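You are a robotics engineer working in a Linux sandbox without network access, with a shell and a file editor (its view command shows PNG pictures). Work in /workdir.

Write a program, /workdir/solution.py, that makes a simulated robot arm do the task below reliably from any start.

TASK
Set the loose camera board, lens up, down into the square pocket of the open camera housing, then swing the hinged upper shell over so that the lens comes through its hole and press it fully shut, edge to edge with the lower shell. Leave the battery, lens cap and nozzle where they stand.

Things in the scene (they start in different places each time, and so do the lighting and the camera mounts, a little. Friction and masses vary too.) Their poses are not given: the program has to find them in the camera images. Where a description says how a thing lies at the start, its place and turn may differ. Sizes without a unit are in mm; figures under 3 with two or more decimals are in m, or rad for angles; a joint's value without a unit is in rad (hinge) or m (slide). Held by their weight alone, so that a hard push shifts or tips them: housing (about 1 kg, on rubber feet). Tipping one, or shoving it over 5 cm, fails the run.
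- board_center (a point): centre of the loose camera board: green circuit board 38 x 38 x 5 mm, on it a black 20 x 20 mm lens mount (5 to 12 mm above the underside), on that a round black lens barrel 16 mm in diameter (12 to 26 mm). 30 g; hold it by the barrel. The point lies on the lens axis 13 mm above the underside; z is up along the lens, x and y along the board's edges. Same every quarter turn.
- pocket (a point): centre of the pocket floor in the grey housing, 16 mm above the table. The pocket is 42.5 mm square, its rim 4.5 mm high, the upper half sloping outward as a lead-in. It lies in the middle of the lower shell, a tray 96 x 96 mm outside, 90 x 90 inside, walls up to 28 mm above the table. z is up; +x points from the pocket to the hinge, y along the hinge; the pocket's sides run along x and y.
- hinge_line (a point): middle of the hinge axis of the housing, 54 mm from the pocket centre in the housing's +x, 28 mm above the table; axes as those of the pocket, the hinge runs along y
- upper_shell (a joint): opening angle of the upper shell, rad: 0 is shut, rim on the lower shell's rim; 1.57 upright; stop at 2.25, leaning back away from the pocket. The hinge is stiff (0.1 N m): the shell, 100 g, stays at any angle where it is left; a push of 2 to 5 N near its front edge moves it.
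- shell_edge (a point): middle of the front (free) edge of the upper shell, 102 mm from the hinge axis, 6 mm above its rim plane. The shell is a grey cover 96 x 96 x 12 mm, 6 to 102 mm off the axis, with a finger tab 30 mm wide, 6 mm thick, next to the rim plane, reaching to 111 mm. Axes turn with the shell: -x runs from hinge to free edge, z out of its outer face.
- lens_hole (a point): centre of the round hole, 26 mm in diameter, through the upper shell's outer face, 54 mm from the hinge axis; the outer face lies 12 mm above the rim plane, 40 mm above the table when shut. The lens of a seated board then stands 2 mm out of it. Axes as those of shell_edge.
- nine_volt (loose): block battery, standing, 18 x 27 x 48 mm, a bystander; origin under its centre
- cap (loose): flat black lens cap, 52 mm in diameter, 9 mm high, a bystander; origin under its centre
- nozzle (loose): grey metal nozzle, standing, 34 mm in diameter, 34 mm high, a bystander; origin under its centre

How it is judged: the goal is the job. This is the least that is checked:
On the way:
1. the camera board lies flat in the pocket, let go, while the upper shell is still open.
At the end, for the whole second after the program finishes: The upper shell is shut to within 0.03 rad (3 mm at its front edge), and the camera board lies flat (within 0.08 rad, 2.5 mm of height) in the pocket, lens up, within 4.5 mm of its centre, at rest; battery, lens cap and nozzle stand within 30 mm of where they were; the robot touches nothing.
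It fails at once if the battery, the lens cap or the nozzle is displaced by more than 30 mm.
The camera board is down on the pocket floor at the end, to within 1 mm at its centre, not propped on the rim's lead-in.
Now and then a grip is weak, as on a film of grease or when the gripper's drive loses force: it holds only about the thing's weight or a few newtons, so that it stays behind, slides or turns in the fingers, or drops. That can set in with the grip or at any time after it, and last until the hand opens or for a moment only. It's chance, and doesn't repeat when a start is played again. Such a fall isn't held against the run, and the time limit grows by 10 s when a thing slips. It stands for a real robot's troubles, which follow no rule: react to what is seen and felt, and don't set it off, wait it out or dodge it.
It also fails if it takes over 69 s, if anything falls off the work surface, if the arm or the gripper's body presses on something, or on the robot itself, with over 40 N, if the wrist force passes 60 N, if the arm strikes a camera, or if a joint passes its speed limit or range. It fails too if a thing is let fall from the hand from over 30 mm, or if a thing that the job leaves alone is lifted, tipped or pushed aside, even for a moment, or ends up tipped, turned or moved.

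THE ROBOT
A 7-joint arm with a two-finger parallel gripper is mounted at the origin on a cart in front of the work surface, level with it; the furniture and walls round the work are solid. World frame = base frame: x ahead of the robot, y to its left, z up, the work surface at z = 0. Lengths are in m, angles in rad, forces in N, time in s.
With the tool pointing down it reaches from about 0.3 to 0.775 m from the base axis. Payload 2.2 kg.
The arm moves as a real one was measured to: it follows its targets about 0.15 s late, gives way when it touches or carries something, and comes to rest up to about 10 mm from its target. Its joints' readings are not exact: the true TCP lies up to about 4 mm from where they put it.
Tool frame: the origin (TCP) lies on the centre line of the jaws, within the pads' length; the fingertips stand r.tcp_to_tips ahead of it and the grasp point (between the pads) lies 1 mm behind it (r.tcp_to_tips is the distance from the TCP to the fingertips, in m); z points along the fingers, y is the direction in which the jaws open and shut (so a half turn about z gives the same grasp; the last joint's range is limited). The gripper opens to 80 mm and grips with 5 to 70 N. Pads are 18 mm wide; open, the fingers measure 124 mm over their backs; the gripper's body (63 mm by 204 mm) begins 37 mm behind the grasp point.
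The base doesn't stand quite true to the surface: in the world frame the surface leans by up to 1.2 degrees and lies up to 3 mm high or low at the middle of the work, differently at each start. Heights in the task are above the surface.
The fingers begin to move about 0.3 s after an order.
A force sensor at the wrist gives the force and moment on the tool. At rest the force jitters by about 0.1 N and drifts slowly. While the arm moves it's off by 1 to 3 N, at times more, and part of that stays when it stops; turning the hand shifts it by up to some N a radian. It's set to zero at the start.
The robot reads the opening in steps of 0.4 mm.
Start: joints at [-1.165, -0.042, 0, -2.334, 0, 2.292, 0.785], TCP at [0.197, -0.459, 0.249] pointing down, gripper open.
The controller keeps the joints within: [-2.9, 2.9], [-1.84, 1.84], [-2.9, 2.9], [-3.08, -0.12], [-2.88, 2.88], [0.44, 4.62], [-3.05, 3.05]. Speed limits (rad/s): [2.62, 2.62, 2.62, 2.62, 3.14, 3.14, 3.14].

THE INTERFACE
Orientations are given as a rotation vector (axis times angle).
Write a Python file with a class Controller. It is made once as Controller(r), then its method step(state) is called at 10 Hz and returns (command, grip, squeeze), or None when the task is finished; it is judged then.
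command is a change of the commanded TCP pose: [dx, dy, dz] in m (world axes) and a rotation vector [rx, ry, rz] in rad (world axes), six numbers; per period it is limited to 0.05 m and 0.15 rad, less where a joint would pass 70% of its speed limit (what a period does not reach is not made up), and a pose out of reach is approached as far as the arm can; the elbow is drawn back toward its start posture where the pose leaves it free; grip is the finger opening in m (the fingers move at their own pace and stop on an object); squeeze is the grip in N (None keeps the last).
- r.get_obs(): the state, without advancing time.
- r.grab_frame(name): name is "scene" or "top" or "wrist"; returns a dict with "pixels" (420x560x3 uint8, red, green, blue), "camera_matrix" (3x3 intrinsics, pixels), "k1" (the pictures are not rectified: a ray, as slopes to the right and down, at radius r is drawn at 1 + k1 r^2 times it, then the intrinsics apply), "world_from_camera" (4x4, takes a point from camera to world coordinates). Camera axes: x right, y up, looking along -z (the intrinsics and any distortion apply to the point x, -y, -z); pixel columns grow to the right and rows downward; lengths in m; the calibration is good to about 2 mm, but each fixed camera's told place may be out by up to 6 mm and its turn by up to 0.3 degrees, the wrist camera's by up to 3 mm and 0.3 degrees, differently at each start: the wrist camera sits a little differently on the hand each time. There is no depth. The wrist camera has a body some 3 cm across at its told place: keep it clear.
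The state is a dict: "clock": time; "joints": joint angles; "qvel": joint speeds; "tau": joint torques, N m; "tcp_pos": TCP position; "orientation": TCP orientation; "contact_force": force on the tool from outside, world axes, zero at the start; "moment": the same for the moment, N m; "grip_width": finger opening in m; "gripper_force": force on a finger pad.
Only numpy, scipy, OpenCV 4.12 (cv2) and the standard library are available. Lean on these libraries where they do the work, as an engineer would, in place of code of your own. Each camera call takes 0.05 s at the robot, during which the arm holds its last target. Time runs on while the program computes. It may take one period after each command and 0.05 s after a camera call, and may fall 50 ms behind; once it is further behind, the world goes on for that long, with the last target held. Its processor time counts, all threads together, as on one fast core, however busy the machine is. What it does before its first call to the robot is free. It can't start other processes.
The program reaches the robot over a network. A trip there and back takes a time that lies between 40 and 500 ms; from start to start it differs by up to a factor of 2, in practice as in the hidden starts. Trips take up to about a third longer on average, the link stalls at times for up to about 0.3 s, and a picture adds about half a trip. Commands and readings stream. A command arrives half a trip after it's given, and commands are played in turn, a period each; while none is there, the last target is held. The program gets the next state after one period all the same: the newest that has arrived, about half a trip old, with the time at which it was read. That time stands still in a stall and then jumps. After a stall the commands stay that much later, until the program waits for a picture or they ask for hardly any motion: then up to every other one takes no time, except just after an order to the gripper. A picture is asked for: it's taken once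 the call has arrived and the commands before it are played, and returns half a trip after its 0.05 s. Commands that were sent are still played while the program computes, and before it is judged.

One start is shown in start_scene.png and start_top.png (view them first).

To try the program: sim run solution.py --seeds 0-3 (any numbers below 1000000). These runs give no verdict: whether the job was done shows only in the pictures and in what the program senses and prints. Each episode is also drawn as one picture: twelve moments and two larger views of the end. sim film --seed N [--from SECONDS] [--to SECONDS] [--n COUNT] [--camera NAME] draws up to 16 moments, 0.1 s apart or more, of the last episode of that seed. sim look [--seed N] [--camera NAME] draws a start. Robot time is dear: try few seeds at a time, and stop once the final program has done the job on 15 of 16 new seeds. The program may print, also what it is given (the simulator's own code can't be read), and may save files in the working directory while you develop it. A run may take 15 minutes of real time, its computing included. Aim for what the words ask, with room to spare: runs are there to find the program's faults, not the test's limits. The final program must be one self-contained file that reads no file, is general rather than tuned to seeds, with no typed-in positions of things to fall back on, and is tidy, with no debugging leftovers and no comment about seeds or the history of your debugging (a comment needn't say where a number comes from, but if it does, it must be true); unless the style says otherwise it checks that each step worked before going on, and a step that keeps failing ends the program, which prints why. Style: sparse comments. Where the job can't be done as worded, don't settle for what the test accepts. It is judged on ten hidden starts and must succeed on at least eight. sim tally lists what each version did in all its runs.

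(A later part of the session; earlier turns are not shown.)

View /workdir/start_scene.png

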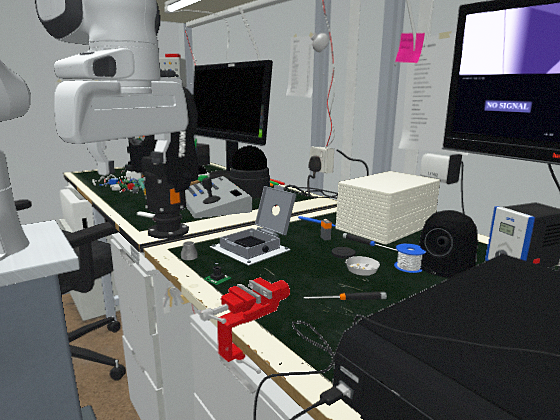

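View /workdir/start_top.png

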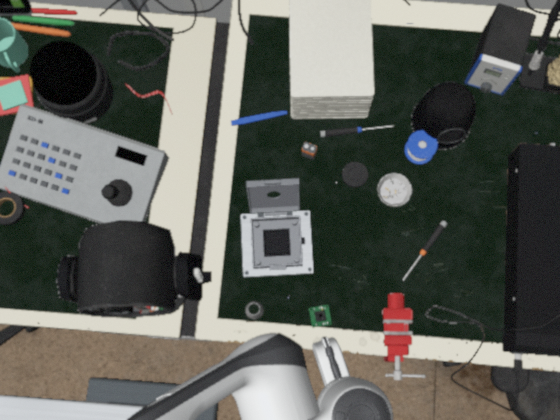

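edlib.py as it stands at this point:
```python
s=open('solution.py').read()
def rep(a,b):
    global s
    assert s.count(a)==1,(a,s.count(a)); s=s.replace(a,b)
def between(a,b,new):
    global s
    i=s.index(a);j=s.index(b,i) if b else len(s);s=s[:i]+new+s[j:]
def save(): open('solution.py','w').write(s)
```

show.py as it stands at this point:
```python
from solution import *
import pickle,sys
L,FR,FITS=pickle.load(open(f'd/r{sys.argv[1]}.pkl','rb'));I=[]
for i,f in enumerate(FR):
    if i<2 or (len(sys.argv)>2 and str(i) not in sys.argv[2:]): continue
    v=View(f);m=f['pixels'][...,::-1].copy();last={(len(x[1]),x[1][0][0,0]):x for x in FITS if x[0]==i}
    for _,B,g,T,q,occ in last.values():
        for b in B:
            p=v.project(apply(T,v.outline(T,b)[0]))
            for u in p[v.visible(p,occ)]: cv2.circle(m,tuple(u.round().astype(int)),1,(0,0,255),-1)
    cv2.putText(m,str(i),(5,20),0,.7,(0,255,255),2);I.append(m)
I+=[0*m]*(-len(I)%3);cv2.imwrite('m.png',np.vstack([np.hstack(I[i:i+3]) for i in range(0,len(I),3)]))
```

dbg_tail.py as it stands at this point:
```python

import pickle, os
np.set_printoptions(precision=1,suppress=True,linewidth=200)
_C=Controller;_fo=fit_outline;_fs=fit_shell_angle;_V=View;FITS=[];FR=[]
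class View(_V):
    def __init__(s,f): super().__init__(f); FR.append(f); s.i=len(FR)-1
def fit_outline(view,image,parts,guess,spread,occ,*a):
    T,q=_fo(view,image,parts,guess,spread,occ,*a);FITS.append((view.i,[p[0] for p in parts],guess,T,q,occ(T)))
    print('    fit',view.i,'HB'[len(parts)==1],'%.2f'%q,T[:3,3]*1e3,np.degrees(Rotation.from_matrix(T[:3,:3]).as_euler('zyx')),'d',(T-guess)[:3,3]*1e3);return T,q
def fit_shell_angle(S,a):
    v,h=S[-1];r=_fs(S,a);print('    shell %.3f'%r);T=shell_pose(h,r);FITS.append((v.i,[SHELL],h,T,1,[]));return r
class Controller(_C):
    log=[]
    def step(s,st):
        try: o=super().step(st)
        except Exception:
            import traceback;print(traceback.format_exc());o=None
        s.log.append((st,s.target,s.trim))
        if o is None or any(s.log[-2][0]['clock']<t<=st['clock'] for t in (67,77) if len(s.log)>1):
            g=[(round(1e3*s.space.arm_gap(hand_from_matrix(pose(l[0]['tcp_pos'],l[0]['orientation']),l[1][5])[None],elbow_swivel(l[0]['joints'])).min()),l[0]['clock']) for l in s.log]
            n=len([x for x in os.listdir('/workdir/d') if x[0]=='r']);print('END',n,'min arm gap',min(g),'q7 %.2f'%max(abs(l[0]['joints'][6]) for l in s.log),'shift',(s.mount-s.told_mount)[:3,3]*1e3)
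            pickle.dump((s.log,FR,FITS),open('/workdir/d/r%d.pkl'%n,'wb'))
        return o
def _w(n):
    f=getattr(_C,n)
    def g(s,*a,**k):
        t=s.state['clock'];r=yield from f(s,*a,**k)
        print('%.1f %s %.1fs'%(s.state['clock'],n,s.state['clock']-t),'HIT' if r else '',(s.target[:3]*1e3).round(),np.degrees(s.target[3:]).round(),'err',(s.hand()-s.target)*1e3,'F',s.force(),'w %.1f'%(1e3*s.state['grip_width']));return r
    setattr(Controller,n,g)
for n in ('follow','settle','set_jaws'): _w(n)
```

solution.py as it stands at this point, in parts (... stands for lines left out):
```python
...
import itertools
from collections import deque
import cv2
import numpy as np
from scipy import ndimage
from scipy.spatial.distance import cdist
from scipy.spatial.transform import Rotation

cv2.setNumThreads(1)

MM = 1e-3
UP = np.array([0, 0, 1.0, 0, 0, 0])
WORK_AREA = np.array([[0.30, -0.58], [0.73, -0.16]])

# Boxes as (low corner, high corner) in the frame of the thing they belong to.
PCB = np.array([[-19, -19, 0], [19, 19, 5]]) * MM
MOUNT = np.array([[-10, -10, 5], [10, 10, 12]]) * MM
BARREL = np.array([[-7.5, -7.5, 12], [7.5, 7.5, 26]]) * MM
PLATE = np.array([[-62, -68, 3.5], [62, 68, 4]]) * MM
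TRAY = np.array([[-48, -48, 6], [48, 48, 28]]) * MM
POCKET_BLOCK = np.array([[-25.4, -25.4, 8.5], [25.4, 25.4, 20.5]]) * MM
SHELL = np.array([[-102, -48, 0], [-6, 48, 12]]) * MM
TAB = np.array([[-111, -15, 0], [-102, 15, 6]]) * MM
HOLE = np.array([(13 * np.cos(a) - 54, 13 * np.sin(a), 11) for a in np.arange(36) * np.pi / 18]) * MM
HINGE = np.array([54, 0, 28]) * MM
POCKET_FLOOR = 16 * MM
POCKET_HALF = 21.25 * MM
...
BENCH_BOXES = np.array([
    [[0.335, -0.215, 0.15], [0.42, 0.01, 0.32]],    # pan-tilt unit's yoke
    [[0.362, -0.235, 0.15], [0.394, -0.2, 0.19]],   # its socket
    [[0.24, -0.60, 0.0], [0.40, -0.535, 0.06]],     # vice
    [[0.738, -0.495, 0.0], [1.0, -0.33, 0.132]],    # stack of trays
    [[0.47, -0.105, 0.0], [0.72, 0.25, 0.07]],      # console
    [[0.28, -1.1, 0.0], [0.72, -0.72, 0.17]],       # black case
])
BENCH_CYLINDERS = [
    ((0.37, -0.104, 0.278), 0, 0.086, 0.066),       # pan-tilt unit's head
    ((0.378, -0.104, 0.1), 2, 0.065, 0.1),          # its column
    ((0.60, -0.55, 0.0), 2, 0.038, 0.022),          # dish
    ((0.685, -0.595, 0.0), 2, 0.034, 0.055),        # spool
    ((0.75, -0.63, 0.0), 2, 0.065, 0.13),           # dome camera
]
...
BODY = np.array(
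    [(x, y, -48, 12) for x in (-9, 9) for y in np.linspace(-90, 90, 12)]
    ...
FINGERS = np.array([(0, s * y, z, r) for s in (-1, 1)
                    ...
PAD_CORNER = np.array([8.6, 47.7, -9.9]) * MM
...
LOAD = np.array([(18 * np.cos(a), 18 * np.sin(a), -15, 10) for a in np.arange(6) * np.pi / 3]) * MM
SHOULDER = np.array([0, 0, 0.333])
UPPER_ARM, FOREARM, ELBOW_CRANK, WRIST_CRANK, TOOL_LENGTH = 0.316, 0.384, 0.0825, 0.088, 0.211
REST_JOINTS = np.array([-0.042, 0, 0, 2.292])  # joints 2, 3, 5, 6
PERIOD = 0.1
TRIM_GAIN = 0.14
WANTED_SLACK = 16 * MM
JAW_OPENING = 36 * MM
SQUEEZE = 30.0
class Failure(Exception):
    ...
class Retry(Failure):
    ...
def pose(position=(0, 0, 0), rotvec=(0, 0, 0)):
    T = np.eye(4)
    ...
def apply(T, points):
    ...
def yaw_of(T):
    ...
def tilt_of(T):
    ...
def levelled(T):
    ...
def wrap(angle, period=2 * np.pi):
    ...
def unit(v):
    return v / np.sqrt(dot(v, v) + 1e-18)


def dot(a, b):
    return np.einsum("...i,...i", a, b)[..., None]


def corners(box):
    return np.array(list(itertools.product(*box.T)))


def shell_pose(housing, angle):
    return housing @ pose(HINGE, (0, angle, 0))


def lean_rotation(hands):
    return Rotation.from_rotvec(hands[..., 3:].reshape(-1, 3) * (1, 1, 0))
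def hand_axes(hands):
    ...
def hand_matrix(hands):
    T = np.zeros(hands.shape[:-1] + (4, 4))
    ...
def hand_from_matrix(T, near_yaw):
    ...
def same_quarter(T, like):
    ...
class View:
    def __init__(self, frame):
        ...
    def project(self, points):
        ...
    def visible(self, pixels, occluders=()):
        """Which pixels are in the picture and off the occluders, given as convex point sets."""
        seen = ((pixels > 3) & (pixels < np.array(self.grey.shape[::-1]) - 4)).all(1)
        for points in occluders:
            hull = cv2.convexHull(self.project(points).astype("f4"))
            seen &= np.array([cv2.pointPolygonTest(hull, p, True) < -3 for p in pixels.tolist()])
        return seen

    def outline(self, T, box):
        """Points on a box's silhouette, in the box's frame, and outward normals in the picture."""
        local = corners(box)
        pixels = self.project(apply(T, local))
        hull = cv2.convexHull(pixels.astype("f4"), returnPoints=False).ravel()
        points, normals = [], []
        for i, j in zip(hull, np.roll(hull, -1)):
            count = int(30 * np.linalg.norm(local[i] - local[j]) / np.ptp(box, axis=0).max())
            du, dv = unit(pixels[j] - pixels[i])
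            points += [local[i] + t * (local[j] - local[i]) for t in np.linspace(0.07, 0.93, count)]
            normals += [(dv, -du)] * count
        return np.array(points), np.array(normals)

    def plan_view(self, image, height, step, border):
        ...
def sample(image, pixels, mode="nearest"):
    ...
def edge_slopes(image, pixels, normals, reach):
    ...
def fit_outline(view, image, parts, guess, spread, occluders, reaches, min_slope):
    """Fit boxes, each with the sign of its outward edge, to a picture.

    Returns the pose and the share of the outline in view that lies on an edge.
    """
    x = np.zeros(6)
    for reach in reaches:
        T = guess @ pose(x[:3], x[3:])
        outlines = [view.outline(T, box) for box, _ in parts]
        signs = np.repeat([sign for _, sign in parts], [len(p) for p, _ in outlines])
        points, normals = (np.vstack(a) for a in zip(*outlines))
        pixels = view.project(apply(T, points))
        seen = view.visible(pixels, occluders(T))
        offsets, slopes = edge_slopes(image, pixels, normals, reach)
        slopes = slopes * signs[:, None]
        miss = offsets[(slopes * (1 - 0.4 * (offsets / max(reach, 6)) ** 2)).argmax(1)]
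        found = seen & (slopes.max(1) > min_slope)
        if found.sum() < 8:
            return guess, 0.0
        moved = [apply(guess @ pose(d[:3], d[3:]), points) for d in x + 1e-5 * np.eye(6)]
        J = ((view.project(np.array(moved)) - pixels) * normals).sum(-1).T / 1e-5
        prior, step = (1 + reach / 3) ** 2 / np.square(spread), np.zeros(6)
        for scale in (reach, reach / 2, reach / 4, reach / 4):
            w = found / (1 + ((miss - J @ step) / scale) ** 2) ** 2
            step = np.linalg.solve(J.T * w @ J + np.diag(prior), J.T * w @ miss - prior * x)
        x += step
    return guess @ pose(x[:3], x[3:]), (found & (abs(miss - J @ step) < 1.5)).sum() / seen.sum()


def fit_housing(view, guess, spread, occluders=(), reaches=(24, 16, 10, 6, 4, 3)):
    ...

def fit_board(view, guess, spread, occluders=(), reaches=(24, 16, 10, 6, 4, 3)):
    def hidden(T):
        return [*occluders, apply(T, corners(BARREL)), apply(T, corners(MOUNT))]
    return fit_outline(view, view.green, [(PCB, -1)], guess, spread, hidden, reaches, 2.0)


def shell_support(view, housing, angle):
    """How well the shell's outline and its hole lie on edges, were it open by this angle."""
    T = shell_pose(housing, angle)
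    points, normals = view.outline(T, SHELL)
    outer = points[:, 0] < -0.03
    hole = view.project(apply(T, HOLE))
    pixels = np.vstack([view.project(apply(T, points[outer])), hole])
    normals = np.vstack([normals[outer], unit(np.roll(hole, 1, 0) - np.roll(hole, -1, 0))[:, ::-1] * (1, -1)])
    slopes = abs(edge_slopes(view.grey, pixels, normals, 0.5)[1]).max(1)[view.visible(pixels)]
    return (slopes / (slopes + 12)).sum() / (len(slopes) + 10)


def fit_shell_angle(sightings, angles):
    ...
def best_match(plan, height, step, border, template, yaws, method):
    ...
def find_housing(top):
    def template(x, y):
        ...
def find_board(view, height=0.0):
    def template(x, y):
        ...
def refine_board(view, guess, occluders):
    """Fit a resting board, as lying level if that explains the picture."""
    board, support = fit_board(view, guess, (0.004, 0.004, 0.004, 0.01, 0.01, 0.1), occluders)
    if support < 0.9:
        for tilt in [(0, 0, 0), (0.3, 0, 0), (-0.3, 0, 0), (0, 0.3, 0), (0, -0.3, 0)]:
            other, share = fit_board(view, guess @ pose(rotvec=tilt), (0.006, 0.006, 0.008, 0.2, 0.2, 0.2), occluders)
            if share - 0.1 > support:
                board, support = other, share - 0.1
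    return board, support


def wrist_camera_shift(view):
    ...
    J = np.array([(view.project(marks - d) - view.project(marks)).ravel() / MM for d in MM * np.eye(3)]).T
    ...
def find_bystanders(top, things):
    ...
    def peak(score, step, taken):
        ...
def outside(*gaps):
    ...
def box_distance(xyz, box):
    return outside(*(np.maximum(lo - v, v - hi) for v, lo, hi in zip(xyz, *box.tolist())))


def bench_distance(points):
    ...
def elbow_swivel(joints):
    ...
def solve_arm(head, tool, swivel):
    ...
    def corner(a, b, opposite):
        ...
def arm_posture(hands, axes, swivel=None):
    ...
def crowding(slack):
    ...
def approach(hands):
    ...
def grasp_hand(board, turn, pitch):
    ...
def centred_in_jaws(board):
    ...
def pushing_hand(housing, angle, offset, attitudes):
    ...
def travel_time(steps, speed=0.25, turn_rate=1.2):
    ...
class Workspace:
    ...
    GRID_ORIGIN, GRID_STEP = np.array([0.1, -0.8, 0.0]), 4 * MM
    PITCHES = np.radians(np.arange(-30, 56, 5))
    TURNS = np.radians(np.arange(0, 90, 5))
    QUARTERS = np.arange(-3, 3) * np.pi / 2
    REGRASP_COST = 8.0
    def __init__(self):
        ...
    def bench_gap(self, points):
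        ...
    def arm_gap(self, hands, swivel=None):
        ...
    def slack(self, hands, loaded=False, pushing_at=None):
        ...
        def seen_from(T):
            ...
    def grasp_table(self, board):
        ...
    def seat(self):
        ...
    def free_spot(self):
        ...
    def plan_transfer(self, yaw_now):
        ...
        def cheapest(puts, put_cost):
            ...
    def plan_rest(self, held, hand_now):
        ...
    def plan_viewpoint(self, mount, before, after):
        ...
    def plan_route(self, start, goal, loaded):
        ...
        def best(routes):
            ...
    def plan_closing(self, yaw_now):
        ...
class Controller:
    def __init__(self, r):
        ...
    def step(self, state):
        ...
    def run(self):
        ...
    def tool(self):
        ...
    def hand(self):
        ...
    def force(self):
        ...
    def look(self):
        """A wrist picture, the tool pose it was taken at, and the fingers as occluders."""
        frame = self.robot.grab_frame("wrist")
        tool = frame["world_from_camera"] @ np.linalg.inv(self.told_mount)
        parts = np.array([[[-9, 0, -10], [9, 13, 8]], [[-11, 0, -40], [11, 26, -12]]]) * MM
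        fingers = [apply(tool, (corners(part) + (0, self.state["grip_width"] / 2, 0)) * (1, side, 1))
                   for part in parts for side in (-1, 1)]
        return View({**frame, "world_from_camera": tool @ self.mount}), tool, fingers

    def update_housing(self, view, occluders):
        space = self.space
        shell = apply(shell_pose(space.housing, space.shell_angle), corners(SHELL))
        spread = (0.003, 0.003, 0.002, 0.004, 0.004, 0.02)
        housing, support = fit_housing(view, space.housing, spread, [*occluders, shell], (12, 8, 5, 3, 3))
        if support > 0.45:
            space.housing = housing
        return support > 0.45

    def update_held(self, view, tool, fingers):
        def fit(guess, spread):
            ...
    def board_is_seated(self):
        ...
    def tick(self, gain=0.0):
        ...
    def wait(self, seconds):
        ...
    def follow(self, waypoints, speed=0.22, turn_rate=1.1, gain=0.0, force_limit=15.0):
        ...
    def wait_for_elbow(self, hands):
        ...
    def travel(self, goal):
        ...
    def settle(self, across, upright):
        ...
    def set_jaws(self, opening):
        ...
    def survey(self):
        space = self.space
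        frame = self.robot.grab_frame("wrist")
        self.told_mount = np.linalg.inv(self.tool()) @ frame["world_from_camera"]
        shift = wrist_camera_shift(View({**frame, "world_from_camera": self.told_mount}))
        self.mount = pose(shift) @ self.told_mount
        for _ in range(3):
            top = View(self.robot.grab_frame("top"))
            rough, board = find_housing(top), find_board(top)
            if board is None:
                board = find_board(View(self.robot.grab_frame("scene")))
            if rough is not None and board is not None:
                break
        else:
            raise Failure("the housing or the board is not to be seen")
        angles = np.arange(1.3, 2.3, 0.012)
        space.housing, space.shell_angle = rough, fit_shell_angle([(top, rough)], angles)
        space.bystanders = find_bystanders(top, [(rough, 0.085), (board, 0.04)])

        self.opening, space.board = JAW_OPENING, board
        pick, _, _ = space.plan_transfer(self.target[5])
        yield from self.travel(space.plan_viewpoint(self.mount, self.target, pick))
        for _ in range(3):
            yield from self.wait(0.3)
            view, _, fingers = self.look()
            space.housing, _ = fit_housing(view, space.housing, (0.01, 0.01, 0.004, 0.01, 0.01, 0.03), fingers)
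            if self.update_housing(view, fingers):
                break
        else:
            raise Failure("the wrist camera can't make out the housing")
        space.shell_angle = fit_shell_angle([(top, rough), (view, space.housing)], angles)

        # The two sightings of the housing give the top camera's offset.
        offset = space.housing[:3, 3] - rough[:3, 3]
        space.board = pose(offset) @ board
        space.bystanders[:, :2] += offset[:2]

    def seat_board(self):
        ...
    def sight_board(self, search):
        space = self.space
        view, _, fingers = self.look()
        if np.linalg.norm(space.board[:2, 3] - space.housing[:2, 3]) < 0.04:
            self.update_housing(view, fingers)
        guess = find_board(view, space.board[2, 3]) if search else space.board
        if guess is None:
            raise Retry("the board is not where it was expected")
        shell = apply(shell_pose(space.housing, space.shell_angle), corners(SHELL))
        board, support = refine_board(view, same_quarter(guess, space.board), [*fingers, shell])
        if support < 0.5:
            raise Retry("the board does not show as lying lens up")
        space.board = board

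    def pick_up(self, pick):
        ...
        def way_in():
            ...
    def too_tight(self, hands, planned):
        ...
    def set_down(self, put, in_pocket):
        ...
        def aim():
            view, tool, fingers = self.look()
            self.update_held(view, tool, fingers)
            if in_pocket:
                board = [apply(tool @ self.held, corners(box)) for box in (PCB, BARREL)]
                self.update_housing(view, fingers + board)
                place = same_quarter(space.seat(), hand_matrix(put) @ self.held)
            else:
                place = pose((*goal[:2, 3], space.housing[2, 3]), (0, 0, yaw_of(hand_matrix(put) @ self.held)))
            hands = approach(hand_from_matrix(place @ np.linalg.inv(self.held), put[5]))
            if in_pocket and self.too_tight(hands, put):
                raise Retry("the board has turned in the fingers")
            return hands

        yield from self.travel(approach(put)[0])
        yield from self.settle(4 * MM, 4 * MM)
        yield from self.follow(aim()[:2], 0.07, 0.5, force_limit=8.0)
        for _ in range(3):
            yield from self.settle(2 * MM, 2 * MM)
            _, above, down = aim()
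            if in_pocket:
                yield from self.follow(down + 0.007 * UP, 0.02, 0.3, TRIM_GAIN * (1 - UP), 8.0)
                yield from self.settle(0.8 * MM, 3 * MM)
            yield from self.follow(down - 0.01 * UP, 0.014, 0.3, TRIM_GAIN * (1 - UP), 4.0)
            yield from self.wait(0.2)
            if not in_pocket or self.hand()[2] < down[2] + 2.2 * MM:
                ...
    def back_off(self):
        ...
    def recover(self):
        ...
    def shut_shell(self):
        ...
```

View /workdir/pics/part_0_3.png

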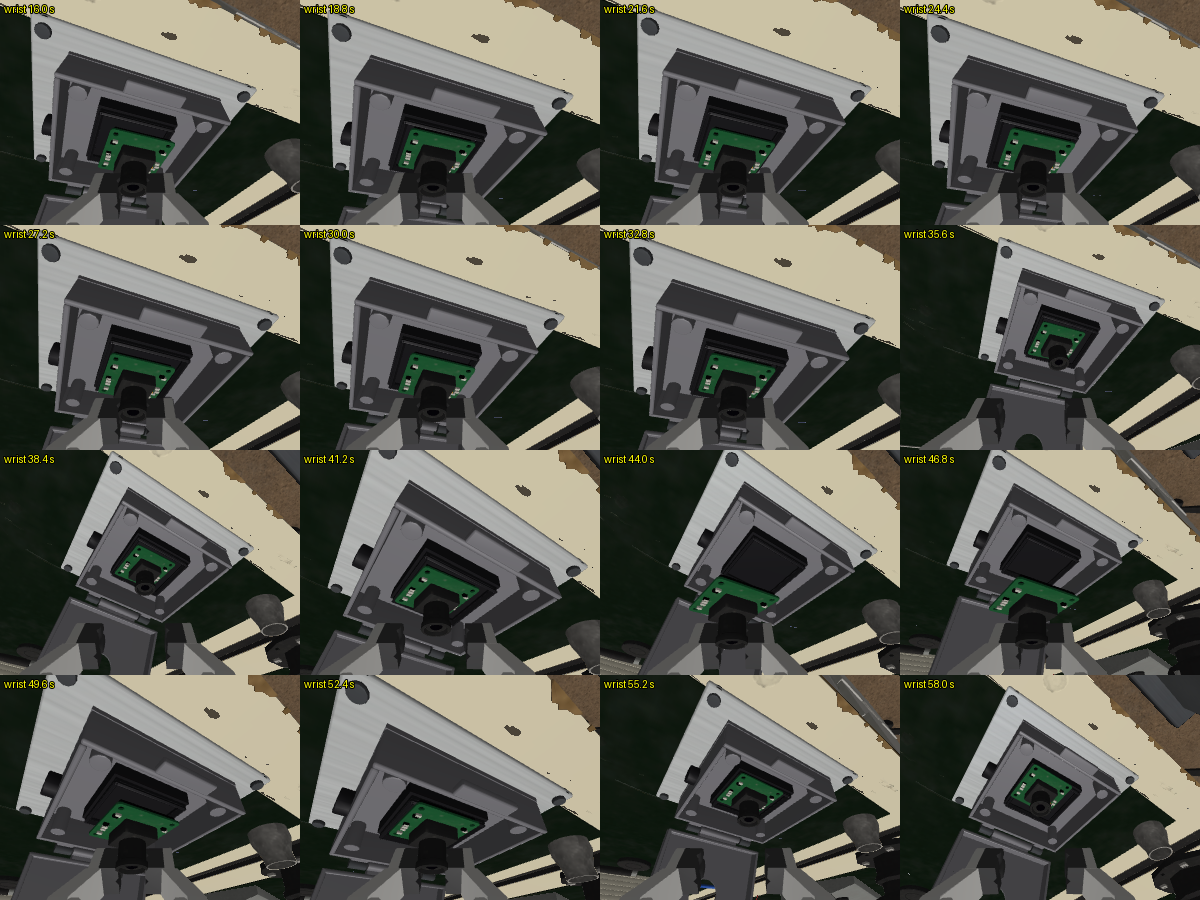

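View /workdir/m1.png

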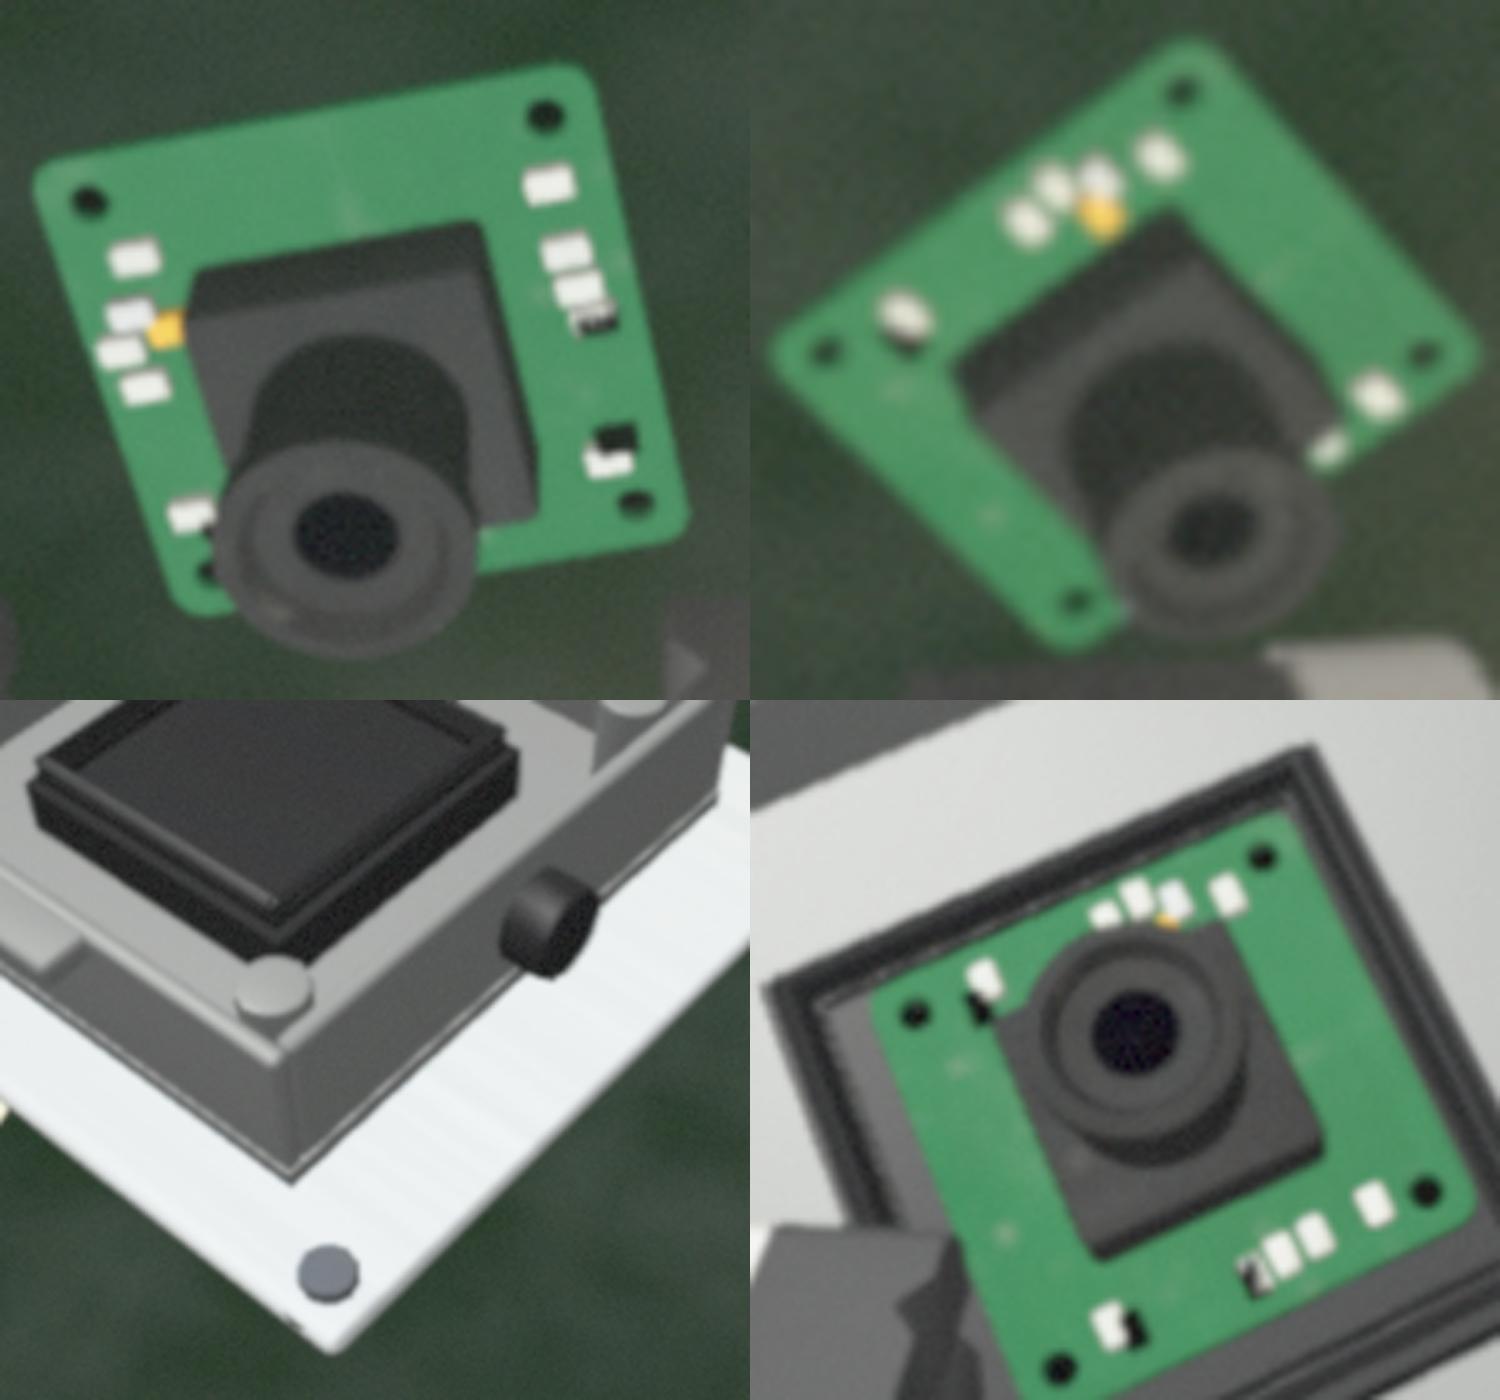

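```bash
cd /workdir; cat > a12.py <<'E'
from solution import *
import pickle
from scipy.optimize import least_squares
np.set_printoptions(precision=2,suppress=True,linewidth=200)
def bundle(V,boxes,d,chan,minsl,hid):
    X=np.zeros((len(V),6));d=np.array(d,float)
    for reach in(10,8,6,4,3,3,2):
        A=[];B=[];per={}
        for k,(v,T0,occ) in enumerate(V):
            T=T0@pose(X[k,:3],X[k,3:])
            for b,(box,sg) in enumerate(boxes(d)):
                box=np.array(box)*MM;p,n=v.outline(T,box);u=v.project(apply(T,p));o,s=edge_slopes(getattr(v,chan),u,n,reach);s=s*sg
                ok=v.visible(u,occ+hid(T,b))&(s.max(1)>minsl);fr=(p-box[0])/np.ptp(box,axis=0);J=np.zeros((len(p),len(d)+X.size))
                for i in range(len(d)):
                    b2=np.array(boxes(d+.01*np.eye(len(d))[i])[b][0])*MM;J[:,i]=((v.project(apply(T,b2[0]+fr*(b2[1]-b2[0])))-u)*n).sum(1)/.01
                for i in range(6):
                    x=X[k]+1e-5*np.eye(6)[i];J[:,len(d)+6*k+i]=((v.project(apply(T0@pose(x[:3],x[3:]),p))-u)*n).sum(1)/1e-5
                A.append(J[ok]);B.append(o[s.argmax(1)][ok]);per.setdefault(b,[]).extend(B[-1])
        A=np.vstack(A);B=np.hstack(B);P=np.r_[np.ones(len(d))*.5,np.tile([4e4]*3+[3e3]*2+[10],len(V))];st=0*P
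        for _ in range(5):
            w=1/(1+((B-A@st)/(reach/4))**2)**2;st=np.linalg.solve(A.T*w@A+np.diag(P),A.T*w@B-P*np.r_[0*d,X.ravel()])
        d+=st[:len(d)];X+=st[len(d):].reshape(-1,6)
    print(d,{b:np.percentile(np.abs(r),[50,80]) for b,r in per.items()})
    for (v,T,_),x in zip(V,X): T=T@pose(x[:3],x[3:]);print(T[:3,3]*1e3,np.degrees(T[:2,2]))
H=[];Bd=[]
for n in(0,1):
    L,FR,FITS=pickle.load(open(f'd/r{n}.pkl','rb'));last={(x[0],len(x[1])):x for x in FITS if x[0]>1 and x[4]>.55 and x[1][0][0,0]>-.03}
    for (i,k),x in last.items():
        if k==3: H.append((View(FR[i]),x[3],list(x[5])))
        elif (n,i) in((0,3),(0,4),(0,11),(1,3),(1,4),(1,7)): Bd.append((View(FR[i]),x[3],list(x[5][:-2])))
    for i in(3,4): v=View(FR[i]);H.append((v,fit_housing(v,last[2,3][3],(.003,)*6)[0],[]))
F=pickle.load(open('d/p1.pkl','rb'))[1]
for i in(6,7,8,9): v=View(F[i]['wrist']);H.append((v,fit_housing(v,pose((.4385,-.4335,.003),(0,0,.317)),(.005,)*6)[0],[]))
for f in [F[i]['wrist'] for i in(2,7)]+[pickle.load(open('d/p2.pkl','rb'))[1][i]['wrist'] for i in(1,2)]:
    v=View(f);Bd.append((v,fit_board(v,find_board(v),(.004,.004,.002,.01,.01,.1))[0],[]))
bundle(H,lambda d:[([[-d[0],-d[0],d[1]],[d[0],d[0],d[2]]],1),([[-48,-48,d[3]],[48,48,28]],1),([[-d[4],-d[5],d[6]-.3],[d[7],d[5],d[6]]],-1)],[25.4,8,20,5,62,68,4,62],'grey',5,lambda T,b:[])
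bundle(Bd,lambda d:[([[-d[0],-d[0],min(d[1],4.98)],[d[0],d[0],5]],-1),([[-d[2],-d[2],d[3]],[d[2],d[2],d[4]]],1)],[19,3,10,5,12],'green',4,lambda T,b:[apply(T,corners(BARREL))])
E
python3 a12.py
```

```text
[25.8   6.2  17.45  3.08 62.45 68.4   2.92 61.51] {0: array([0.25, 0.25]), 1: array([0.25, 0.5 ]), 2: array([0.25, 1.  ])}
[ 562.99 -240.2     4.24] [-0.6  -0.48]
[ 560.91 -241.18    3.67] [-0.43 -0.74]
[ 560.89 -241.38    3.88] [-0.34 -0.63]
[ 561.19 -240.84    3.72] [-0.5 -0.7]
[ 561.35 -241.03    3.64] [-0.48 -0.89]
[ 561.19 -240.79    3.67] [-0.41 -0.73]
[ 560.58 -239.83    5.48] [-0.28 -0.71]
[ 560.73 -240.07    5.75] [-0.13 -0.66]
[ 546.76 -240.19    0.04] [-0.67 -0.91]
[ 546.25 -240.25    1.2 ] [-0.27 -1.01]
[ 546.29 -240.15    1.15] [-0.72 -0.62]
[ 546.38 -240.08    0.85] [-0.8  -0.76]
[ 546.95 -240.38    2.64] [-0.65 -0.21]
[ 546.47 -240.28    2.84] [-0.53 -0.49]
[ 438.2  -429.6     2.39] [ 0.32 -0.17]
[ 439.98 -433.47    2.44] [-0.55  0.11]
[ 439.95 -433.34    2.7 ] [0.1  0.24]
[ 439.95 -433.39    2.99] [-0.05  0.27]
[19.23  3.62  9.93  5.13 13.6 ] {0: array([0.25, 0.25]), 1: array([0.25, 0.25])}
[ 428.5  -295.11    0.91] [-0.66  0.27]
[ 428.82 -295.72    1.76] [-0.42  0.48]
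[ 561.49 -241.96   18.39] [-0.2   0.61]
[ 404.57 -321.06   -2.75] [-0.23  0.12]
[ 403.93 -321.16   -2.05] [ 0.11 -0.18]
[ 547.83 -239.43   15.16] [-0.12  0.09]
[ 506.46 -288.91    1.16] [0.31 0.02]
[ 506.92 -293.6    -2.28] [0.13 0.36]
[ 358.06 -436.08    0.59] [-0.2   0.03]
[ 357.7  -435.95    0.92] [-0.05 -0.05]
```

```bash
cd /workdir; cat > ed4.py <<'E'
from edlib import *
rep('''def corners(box):
    return np.array(list(itertools.product(*box.T)))


''','')
between("# Boxes as (low","HOLE =",'''
def block(x, y, z):
    """Corners of a box, low corner first and high corner last, from its extents in mm."""
    return np.array(list(itertools.product(x, y, z))) * MM


# Convex parts, in the frame of the thing they belong to.
PCB = block((-19, 19), (-19, 19), (3.5, 5))
MOUNT = block((-10, 10), (-10, 10), (5, 12))
BARREL = np.array([(8 * np.cos(a), 8 * np.sin(a), z) for a in np.arange(12) * np.pi / 6 for z in (12, 26)]) * MM
PLATE = block((-62, 62), (-68.2, 68.2), (2, 3))
TRAY = block((-48, 48), (-48, 48), (3, 28))
POCKET_BLOCK = np.vstack([block((-25.8, 25.8), (-25.8, 25.8), (6, 17)), block((-24.3, 24.3), (-24.3, 24.3), [20.5])])
SHELL = block((-102, -6), (-48, 48), (0, 12))
TAB = block((-111, -102), (-15, 15), (0, 6))
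''')
between("    def outline","        pixels = self.project(apply(T, local))",'''    def outline(self, T, local):
        """Points on a convex part's silhouette, in its own frame, and outward normals in the picture."""
''')
rep("np.ptp(box, axis=0)","np.ptp(local, axis=0)")
rep("Fit boxes, each","Fit convex parts, each")
rep("[view.outline(T, box) for box, _ in parts]","[view.outline(T, part) for part, _ in parts]")
between("    def hidden(T)","def shell_support",'''    return fit_outline(view, view.green, [(PCB, -1), (MOUNT, 1)], guess, spread,
                       lambda T: [*occluders, apply(T, BARREL)], reaches, 2.0)


''')
import edlib,re
edlib.s=re.sub(r"([A-Z]{3,})\[1, (\d)\]",r"\1[-1, \2]",edlib.s).replace("corners(SHELL)","SHELL")
rep("zip(xyz, *box.tolist())","zip(xyz, box[0].tolist(), box[-1].tolist())")
rep("apply(tool @ self.held, corners(box)) for box in","apply(tool @ self.held, part) for part in")
rep("np.array([[[-9, 0, -10], [9, 13, 8]], [[-11, 0, -40], [11, 26, -12]]]) * MM","block((-9, 9), (0, 13), (-10, 8)), block((-11, 11), (0, 26), (-40, -12))")
rep("(corners(part) +","(part +")
rep("np.arange(1.3, 2.3, 0.012)","np.arange(1.55, 2.28, 0.012)")
rep("""        for _ in range(3):
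            yield from self.settle(2 * MM, 2 * MM)
""","""        for last_try in (not in_pocket, True):
            yield from self.settle(3 * MM, 3 * MM)
""")
rep("if not in_pocket or self.hand()[2] < down[2] + 2.2 * MM:","if last_try or self.hand()[2] < down[2] + 2.5 * MM:")
rep("    if support < 0.9:","    if support < 0.85:")
save()
E
python3 ed4.py; sed -i "s/'HB'\[len(parts)==1\]/' PBH'[len(parts)]/; s/print('    shell %.3f'%r)/c=np.array([sum(shell_support(*x,b) for x in S) for b in a]);print('    shell %.3f ratio %.2f'%(r,c[abs(a-r)>.08].max()\/c.max()))/" dbg_tail.py; cat solution.py dbg_tail.py > dev.py; sim run dev.py --seeds 3-4; python3 show.py 2
```

View /workdir/m.png

```text
seed 3: ran (23.36 s, 0.62 s of it while the program computed)
  peaks (forces smoothed over 0.04 s; joint_speed as a share of its limit): {'wrist_N': 8.05, 'joint_speed': 0.41}
  printed:
        fit 1 H 0.88 [ 374.9 -379.9   -0. ] [ 3.5 -0.  -0. ] d [-1.1  0.1 -0. ]
        shell 1.814 ratio 0.81
    2.0 follow 2.0s  [ 379. -436.  210.] [  10.   -5. -115.] err [-23.8   1.3   8.6 -55.4  13.6 150.8] F [-0.7  0.5  1. ] w 35.9
        fit 2 H 0.74 [ 376.8 -374.6   -5.4] [3.9 0.1 0.1] d [ 1.9  5.3 -5.4]
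        fit 2 H 0.73 [ 376.9 -374.4   -5.7] [3.9 0.1 0.2] d [ 0.1  0.1 -0.3]
        shell 1.826 ratio 0.67
    4.6 follow 2.3s  [ 601. -367.   73.] [  19.   -7. -110.] err [-11.3   2.6  12.3 -31.8  12.5   8. ] F [-0.6  0.4 -0.7] w 35.9
    5.4 settle 0.8s  [ 601. -367.   73.] [  19.   -7. -110.] err [ -3.8  -1.1   1.4 -20.3   6.4   1.8] F [ 0.1 -0.3  0.1] w 35.9
        fit 3 B 0.99 [ 606.1 -352.1   -0.9] [-48.   -0.2   0.1] d [-1.9 -4.1  4.8]
    6.9 follow 1.5s  [ 606. -352.   36.] [  18.   -8. -113.] err [-5.1  1.1  7.7 18.8 29.6 20.8] F [-0.  -0.  -0.5] w 35.9
    8.1 settle 1.2s  [ 606. -352.   36.] [  18.   -8. -113.] err [-1.8  0.3  0.9  8.5 12.8 10.1] F [-0.2 -0.7 -0. ] w 35.9
        fit 4 B 0.87 [ 606.  -352.7    0.2] [-47.5  -0.2   0. ] d [-0.1 -0.5  1.1]
    9.4 follow 1.2s  [ 606. -353.   25.] [  18.   -8. -112.] err [-0.5  0.8  2.   7.2  6.3 -5.5] F [-0.3 -0.4  0.1] w 35.9
    9.6 settle 0.2s  [ 606. -353.   25.] [  18.   -8. -112.] err [ 0.2  0.4  0.1  7.5  5.6 -6.1] F [-0.2 -0.5  0.1] w 35.9
    10.6 set_jaws 1.0s  [ 606. -353.   25.] [  18.   -8. -112.] err [ 0.9 -0.1  0.4  6.7  4.1 -6.1] F [-0.1 -0.2  0. ] w 15.1
    11.8 follow 1.2s  [ 600. -367.   79.] [  18.   -8. -112.] err [ 13.4  -3.8 -11.7 -15.2 -26.3  -4.9] F [ 0.2 -0.6 -0.6] w 15.1
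    13.9 follow 2.2s  [ 364. -382.   89.] [  10.  -17. -151.] err [ 13.2   6.7  17.   36.3  20.  -49.3] F [-0.5 -0.3 -1.2] w 15.1
    14.2 settle 0.3s  [ 364. -382.   89.] [  10.  -17. -151.] err [  1.6   1.7  -1.6  22.8  13.9 -16. ] F [-0.5 -0.5 -0.8] w 15.1
        fit 5 B 0.97 [ 366.8 -379.9   63.1] [-86.8   1.    1.2] d [ 0.6 -0.4 -0.1]
        fit 5 H 0.86 [ 377.7 -376.2   -4.2] [3.4 0.1 0.2] d [ 0.8 -1.8  1.5]
    15.6 follow 1.4s  [ 377. -376.   49.] [  10.  -18. -151.] err [-3.1  4.6  9.3 17.7 18.  -8.3] F [ 0.5 -0.  -0.4] w 15.1
    16.4 settle 0.8s  [ 377. -376.   49.] [  10.  -18. -151.] err [  0.8   2.6   1.6  14.    7.1 -13.6] F [-0.8 -0.7 -0.1] w 15.1
        fit 6 B 0.98 [ 378.1 -374.1   24.9] [-87.3   0.4   0.9] d [ 0.1 -0.  -0.1]
        fit 6 H 0.70 [ 377.5 -376.3   -4.4] [3.3 0.  0.1] d [-0.2 -0.  -0.2]
    17.4 follow 1.0s  [ 377. -376.   44.] [  10.  -18. -152.] err [  0.2   0.8   3.3   8.    1.  -13.5] F [-0.4 -0.8 -0.4] w 15.1
    17.6 settle 0.2s  [ 377. -376.   44.] [  10.  -18. -152.] err [  0.2   0.5   1.1   8.4  -0.8 -13.9] F [-0.3 -0.9 -0.6] w 15.1
    19.0 follow 1.4s HIT [ 377. -376.   31.] [  10.  -18. -152.] err [-0.1 -0.   4.6  7.7 -3.8 -7.1] F [-1.1  0.3  4.8] w 15.1
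    20.2 set_jaws 1.0s  [ 377. -376.   31.] [  10.  -18. -152.] err [-0.3 -0.6  1.   7.9 -3.6  6. ] F [-0.1 -0.5  0.1] w 35.9
    21.3 follow 1.1s  [ 363. -385.   86.] [  11.  -18. -151.] err [ 11.   -9.9 -14.6 -22.1 -25.3   8.8] F [-0.4 -0.3 -1. ] w 35.9
        fit 7 H 0.64 [ 377.5 -376.1   -4.5] [ 3.4 -0.   0. ] d [-0.   0.1 -0. ]
        fit 7 B 0.99 [ 378.3 -377.7   10.8] [-85.7  -0.1  -0. ] d [0.3 0.3 0.3]
    Traceback (most recent call last):
      File "/workdir/dev.py", line 1008, in step
        try: o=super().step(st)
               ~~~~~~~~~~~~^^^^
      File "/workdir/dev.py", line 662, in step
        next(self.script)
        ~~~~^^^^^^^^^^^^^
      File "/workdir/dev.py", line 674, in run
        yield from self.seat_board()
      File "/workdir/dev.py", line 843, in seat_board
        yield from self.set_down(put, in_pocket)
      File "/workdir/dev.py", line 936, in set_down
        if in_pocket and not self.board_is_seated():
                             ~~~~~~~~~~~~~~~~~~~~^^
      File "/workdir/dev.py", line 722, in board_is_seated
        inside = abs(apply(local, corners(PCB))[:, :2]).max() < POCKET_HALF + 0.7 * MM
                                  ^^^^^^^
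    NameError: name 'corners' is not defined
    
    END 2 min arm gap (31, 9.55) q7 2.31 shift [-0.4 -0.4  1.1]
seed 4: ran (22.25 s, 0.69 s of it while the program computed)
  peaks (forces smoothed over 0.04 s; joint_speed as a share of its limit): {'wrist_N': 3.04, 'joint_speed': 0.33}
  printed:
        fit 1 H 0.88 [ 568.2 -226.9   -0. ] [-17.1  -0.    0. ] d [ 0.2  1.1 -0. ]
        shell 1.958 ratio 0.83
    3.1 follow 3.1s  [ 529. -307.  189.] [ 34. -22.  57.] err [ -17.    -2.3    1.8  -53.8   32.3 -117.7] F [2.3 0.4 0.7] w 35.9
        fit 2 H 0.69 [ 573.4 -231.5    1.2] [-16.5   0.1  -0.1] d [ 5.2 -4.6  1.2]
        fit 2 H 0.73 [ 573.3 -231.5    1.3] [-16.5   0.1  -0.2] d [-0.  -0.   0.1]
        shell 1.958 ratio 0.67
    5.5 follow 2.1s  [ 367. -450.   80.] [ 17.  10. 120.] err [  27.2   28.4   26.7   46.  -129.5 -254.9] F [ 2.1  0.9 -1.9] w 35.9
    6.0 settle 0.5s  [ 367. -450.   80.] [ 17.  10. 120.] err [  1.1   2.7   0.3   1.6 -31.2 -29.4] F [ 2.4  0.7 -0.1] w 35.9
        fit 3 B 0.99 [ 359.7 -438.4    4.7] [-34.4   0.   -0. ] d [-0.3  1.6  3.4]
    7.5 follow 1.5s  [ 360. -438.   41.] [ 17.  10. 121.] err [ -0.5   1.2   8.4  19.1  11.  -11.6] F [2.2 1.  0.2] w 35.9
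    8.6 settle 1.1s  [ 360. -438.   41.] [ 17.  10. 121.] err [-1.   0.5  1.6  6.7 12.  -6.1] F [ 1.8  1.  -0.2] w 35.9
        fit 4 B 0.99 [ 359.8 -438.4    4.7] [-34.4   0.1  -0.1] d [ 0.1 -0.   0. ]
    9.7 follow 1.1s  [ 360. -438.   29.] [ 17.  10. 121.] err [-1.1  1.4  2.1  6.3  7.5 -6.2] F [1.9 0.8 0.3] w 35.9
    9.9 settle 0.2s  [ 360. -438.   29.] [ 17.  10. 121.] err [-1.1  1.3  0.7  5.6  6.9 -6.3] F [1.9 1.2 0.1] w 35.9
    10.8 set_jaws 0.9s  [ 360. -438.   29.] [ 17.  10. 121.] err [-1.   1.3  0.6  5.3  6.6 -6.5] F [1.9 1.2 1.1] w 15.1
    12.0 follow 1.2s  [ 368. -452.   84.] [ 17.  10. 121.] err [  3.2  -4.2  -9.7 -20.9 -13.2  -8. ] F [ 2.   0.6 -0.2] w 15.1
    13.8 follow 1.8s  [ 585. -241.   96.] [ 13.  15. 138.] err [-10.9  -9.1  -0.4  -7.3 -26.7  42.1] F [3.3 1.7 0.1] w 15.1
    14.0 settle 0.2s  [ 585. -241.   96.] [ 13.  15. 138.] err [ -0.7   1.4  -0.7 -11.2 -21.7  24.6] F [ 2.3  3.  -0.1] w 15.1
        fit 5 B 0.99 [ 586.1 -243.9   69.9] [-15.2  -1.5  -0.8] d [-0.1 -0.2  0. ]
        fit 5 H 0.87 [ 574.2 -231.8    2.5] [-16.5   0.3  -0.3] d [ 0.8 -0.3  1.2]
    15.3 follow 1.3s  [ 573. -230.   56.] [ 13.  15. 138.] err [-1.2 -2.4  4.6  4.2 16.5 15.9] F [ 2.1  0.4 -0.9] w 15.1
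    15.6 settle 0.2s  [ 573. -230.   56.] [ 13.  15. 138.] err [-2.1 -1.6  0.9  3.6 15.7 14. ] F [ 1.5  1.4 -0.4] w 15.1
        fit 6 B 0.99 [ 571.9 -233.2   31.4] [-15.8   1.    0.2] d [-0.   0.   0.1]
        fit 6 H 0.88 [ 574.2 -231.8    2.6] [-16.5   0.4  -0.3] d [0.1 0.1 0.1]
    16.5 follow 0.9s  [ 573. -230.   51.] [ 13.  15. 138.] err [-1.2 -0.4  3.1  3.9 10.4  8.9] F [ 1.4  1.3 -0.4] w 15.1
    17.0 settle 0.5s  [ 573. -230.   51.] [ 13.  15. 138.] err [-0.8 -0.1  1.4  3.   8.7  6.3] F [1.5 1.5 0.1] w 15.1
    18.1 follow 1.1s HIT [ 573. -230.   43.] [ 13.  15. 138.] err [-1.2  0.5  0.8  2.2  7.8  1.6] F [0.9 1.4 4.3] w 15.1
    19.3 set_jaws 1.0s  [ 573. -230.   43.] [ 13.  15. 138.] err [-0.9  0.5  0.8  2.   6.9 -0.7] F [1.8 1.4 0. ] w 35.9
    20.4 follow 1.1s  [ 585. -240.   97.] [ 13.  16. 138.] err [  5.   -1.6  -9.2 -13.8 -23.9   0.5] F [1.7 1.  1.2] w 35.9
        fit 7 H 0.85 [ 574.1 -231.8    2.6] [-16.5   0.4  -0.4] d [-0.1 -0.1 -0.1]
        fit 7 B 0.99 [ 573.2 -231.1   18.2] [-16.3   0.   -0. ] d [-0.8  0.9  0.2]
    Traceback (most recent call last):
      File "/workdir/dev.py", line 1008, in step
        try: o=super().step(st)
               ~~~~~~~~~~~~^^^^
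      File "/workdir/dev.py", line 662, in step
        next(self.script)
        ~~~~^^^^^^^^^^^^^
      File "/workdir/dev.py", line 674, in run
        yield from self.seat_board()
      File "/workdir/dev.py", line 843, in seat_board
        yield from self.set_down(put, in_pocket)
      File "/workdir/dev.py", line 936, in set_down
        if in_pocket and not self.board_is_seated():
                             ~~~~~~~~~~~~~~~~~~~~^^
      File "/workdir/dev.py", line 722, in board_is_seated
        inside = abs(apply(local, corners(PCB))[:, :2]).max() < POCKET_HALF + 0.7 * MM
                                  ^^^^^^^
    NameError: name 'corners' is not defined
    
    END 3 min arm gap (9, 17.7583) q7 2.22 shift [-0.5 -0.3 -2.3]
seed 3 drawn, picture: /workdir/pics/film_10_3.png
seed 4 drawn, picture: /workdir/pics/film_10_4.png
2 run
```

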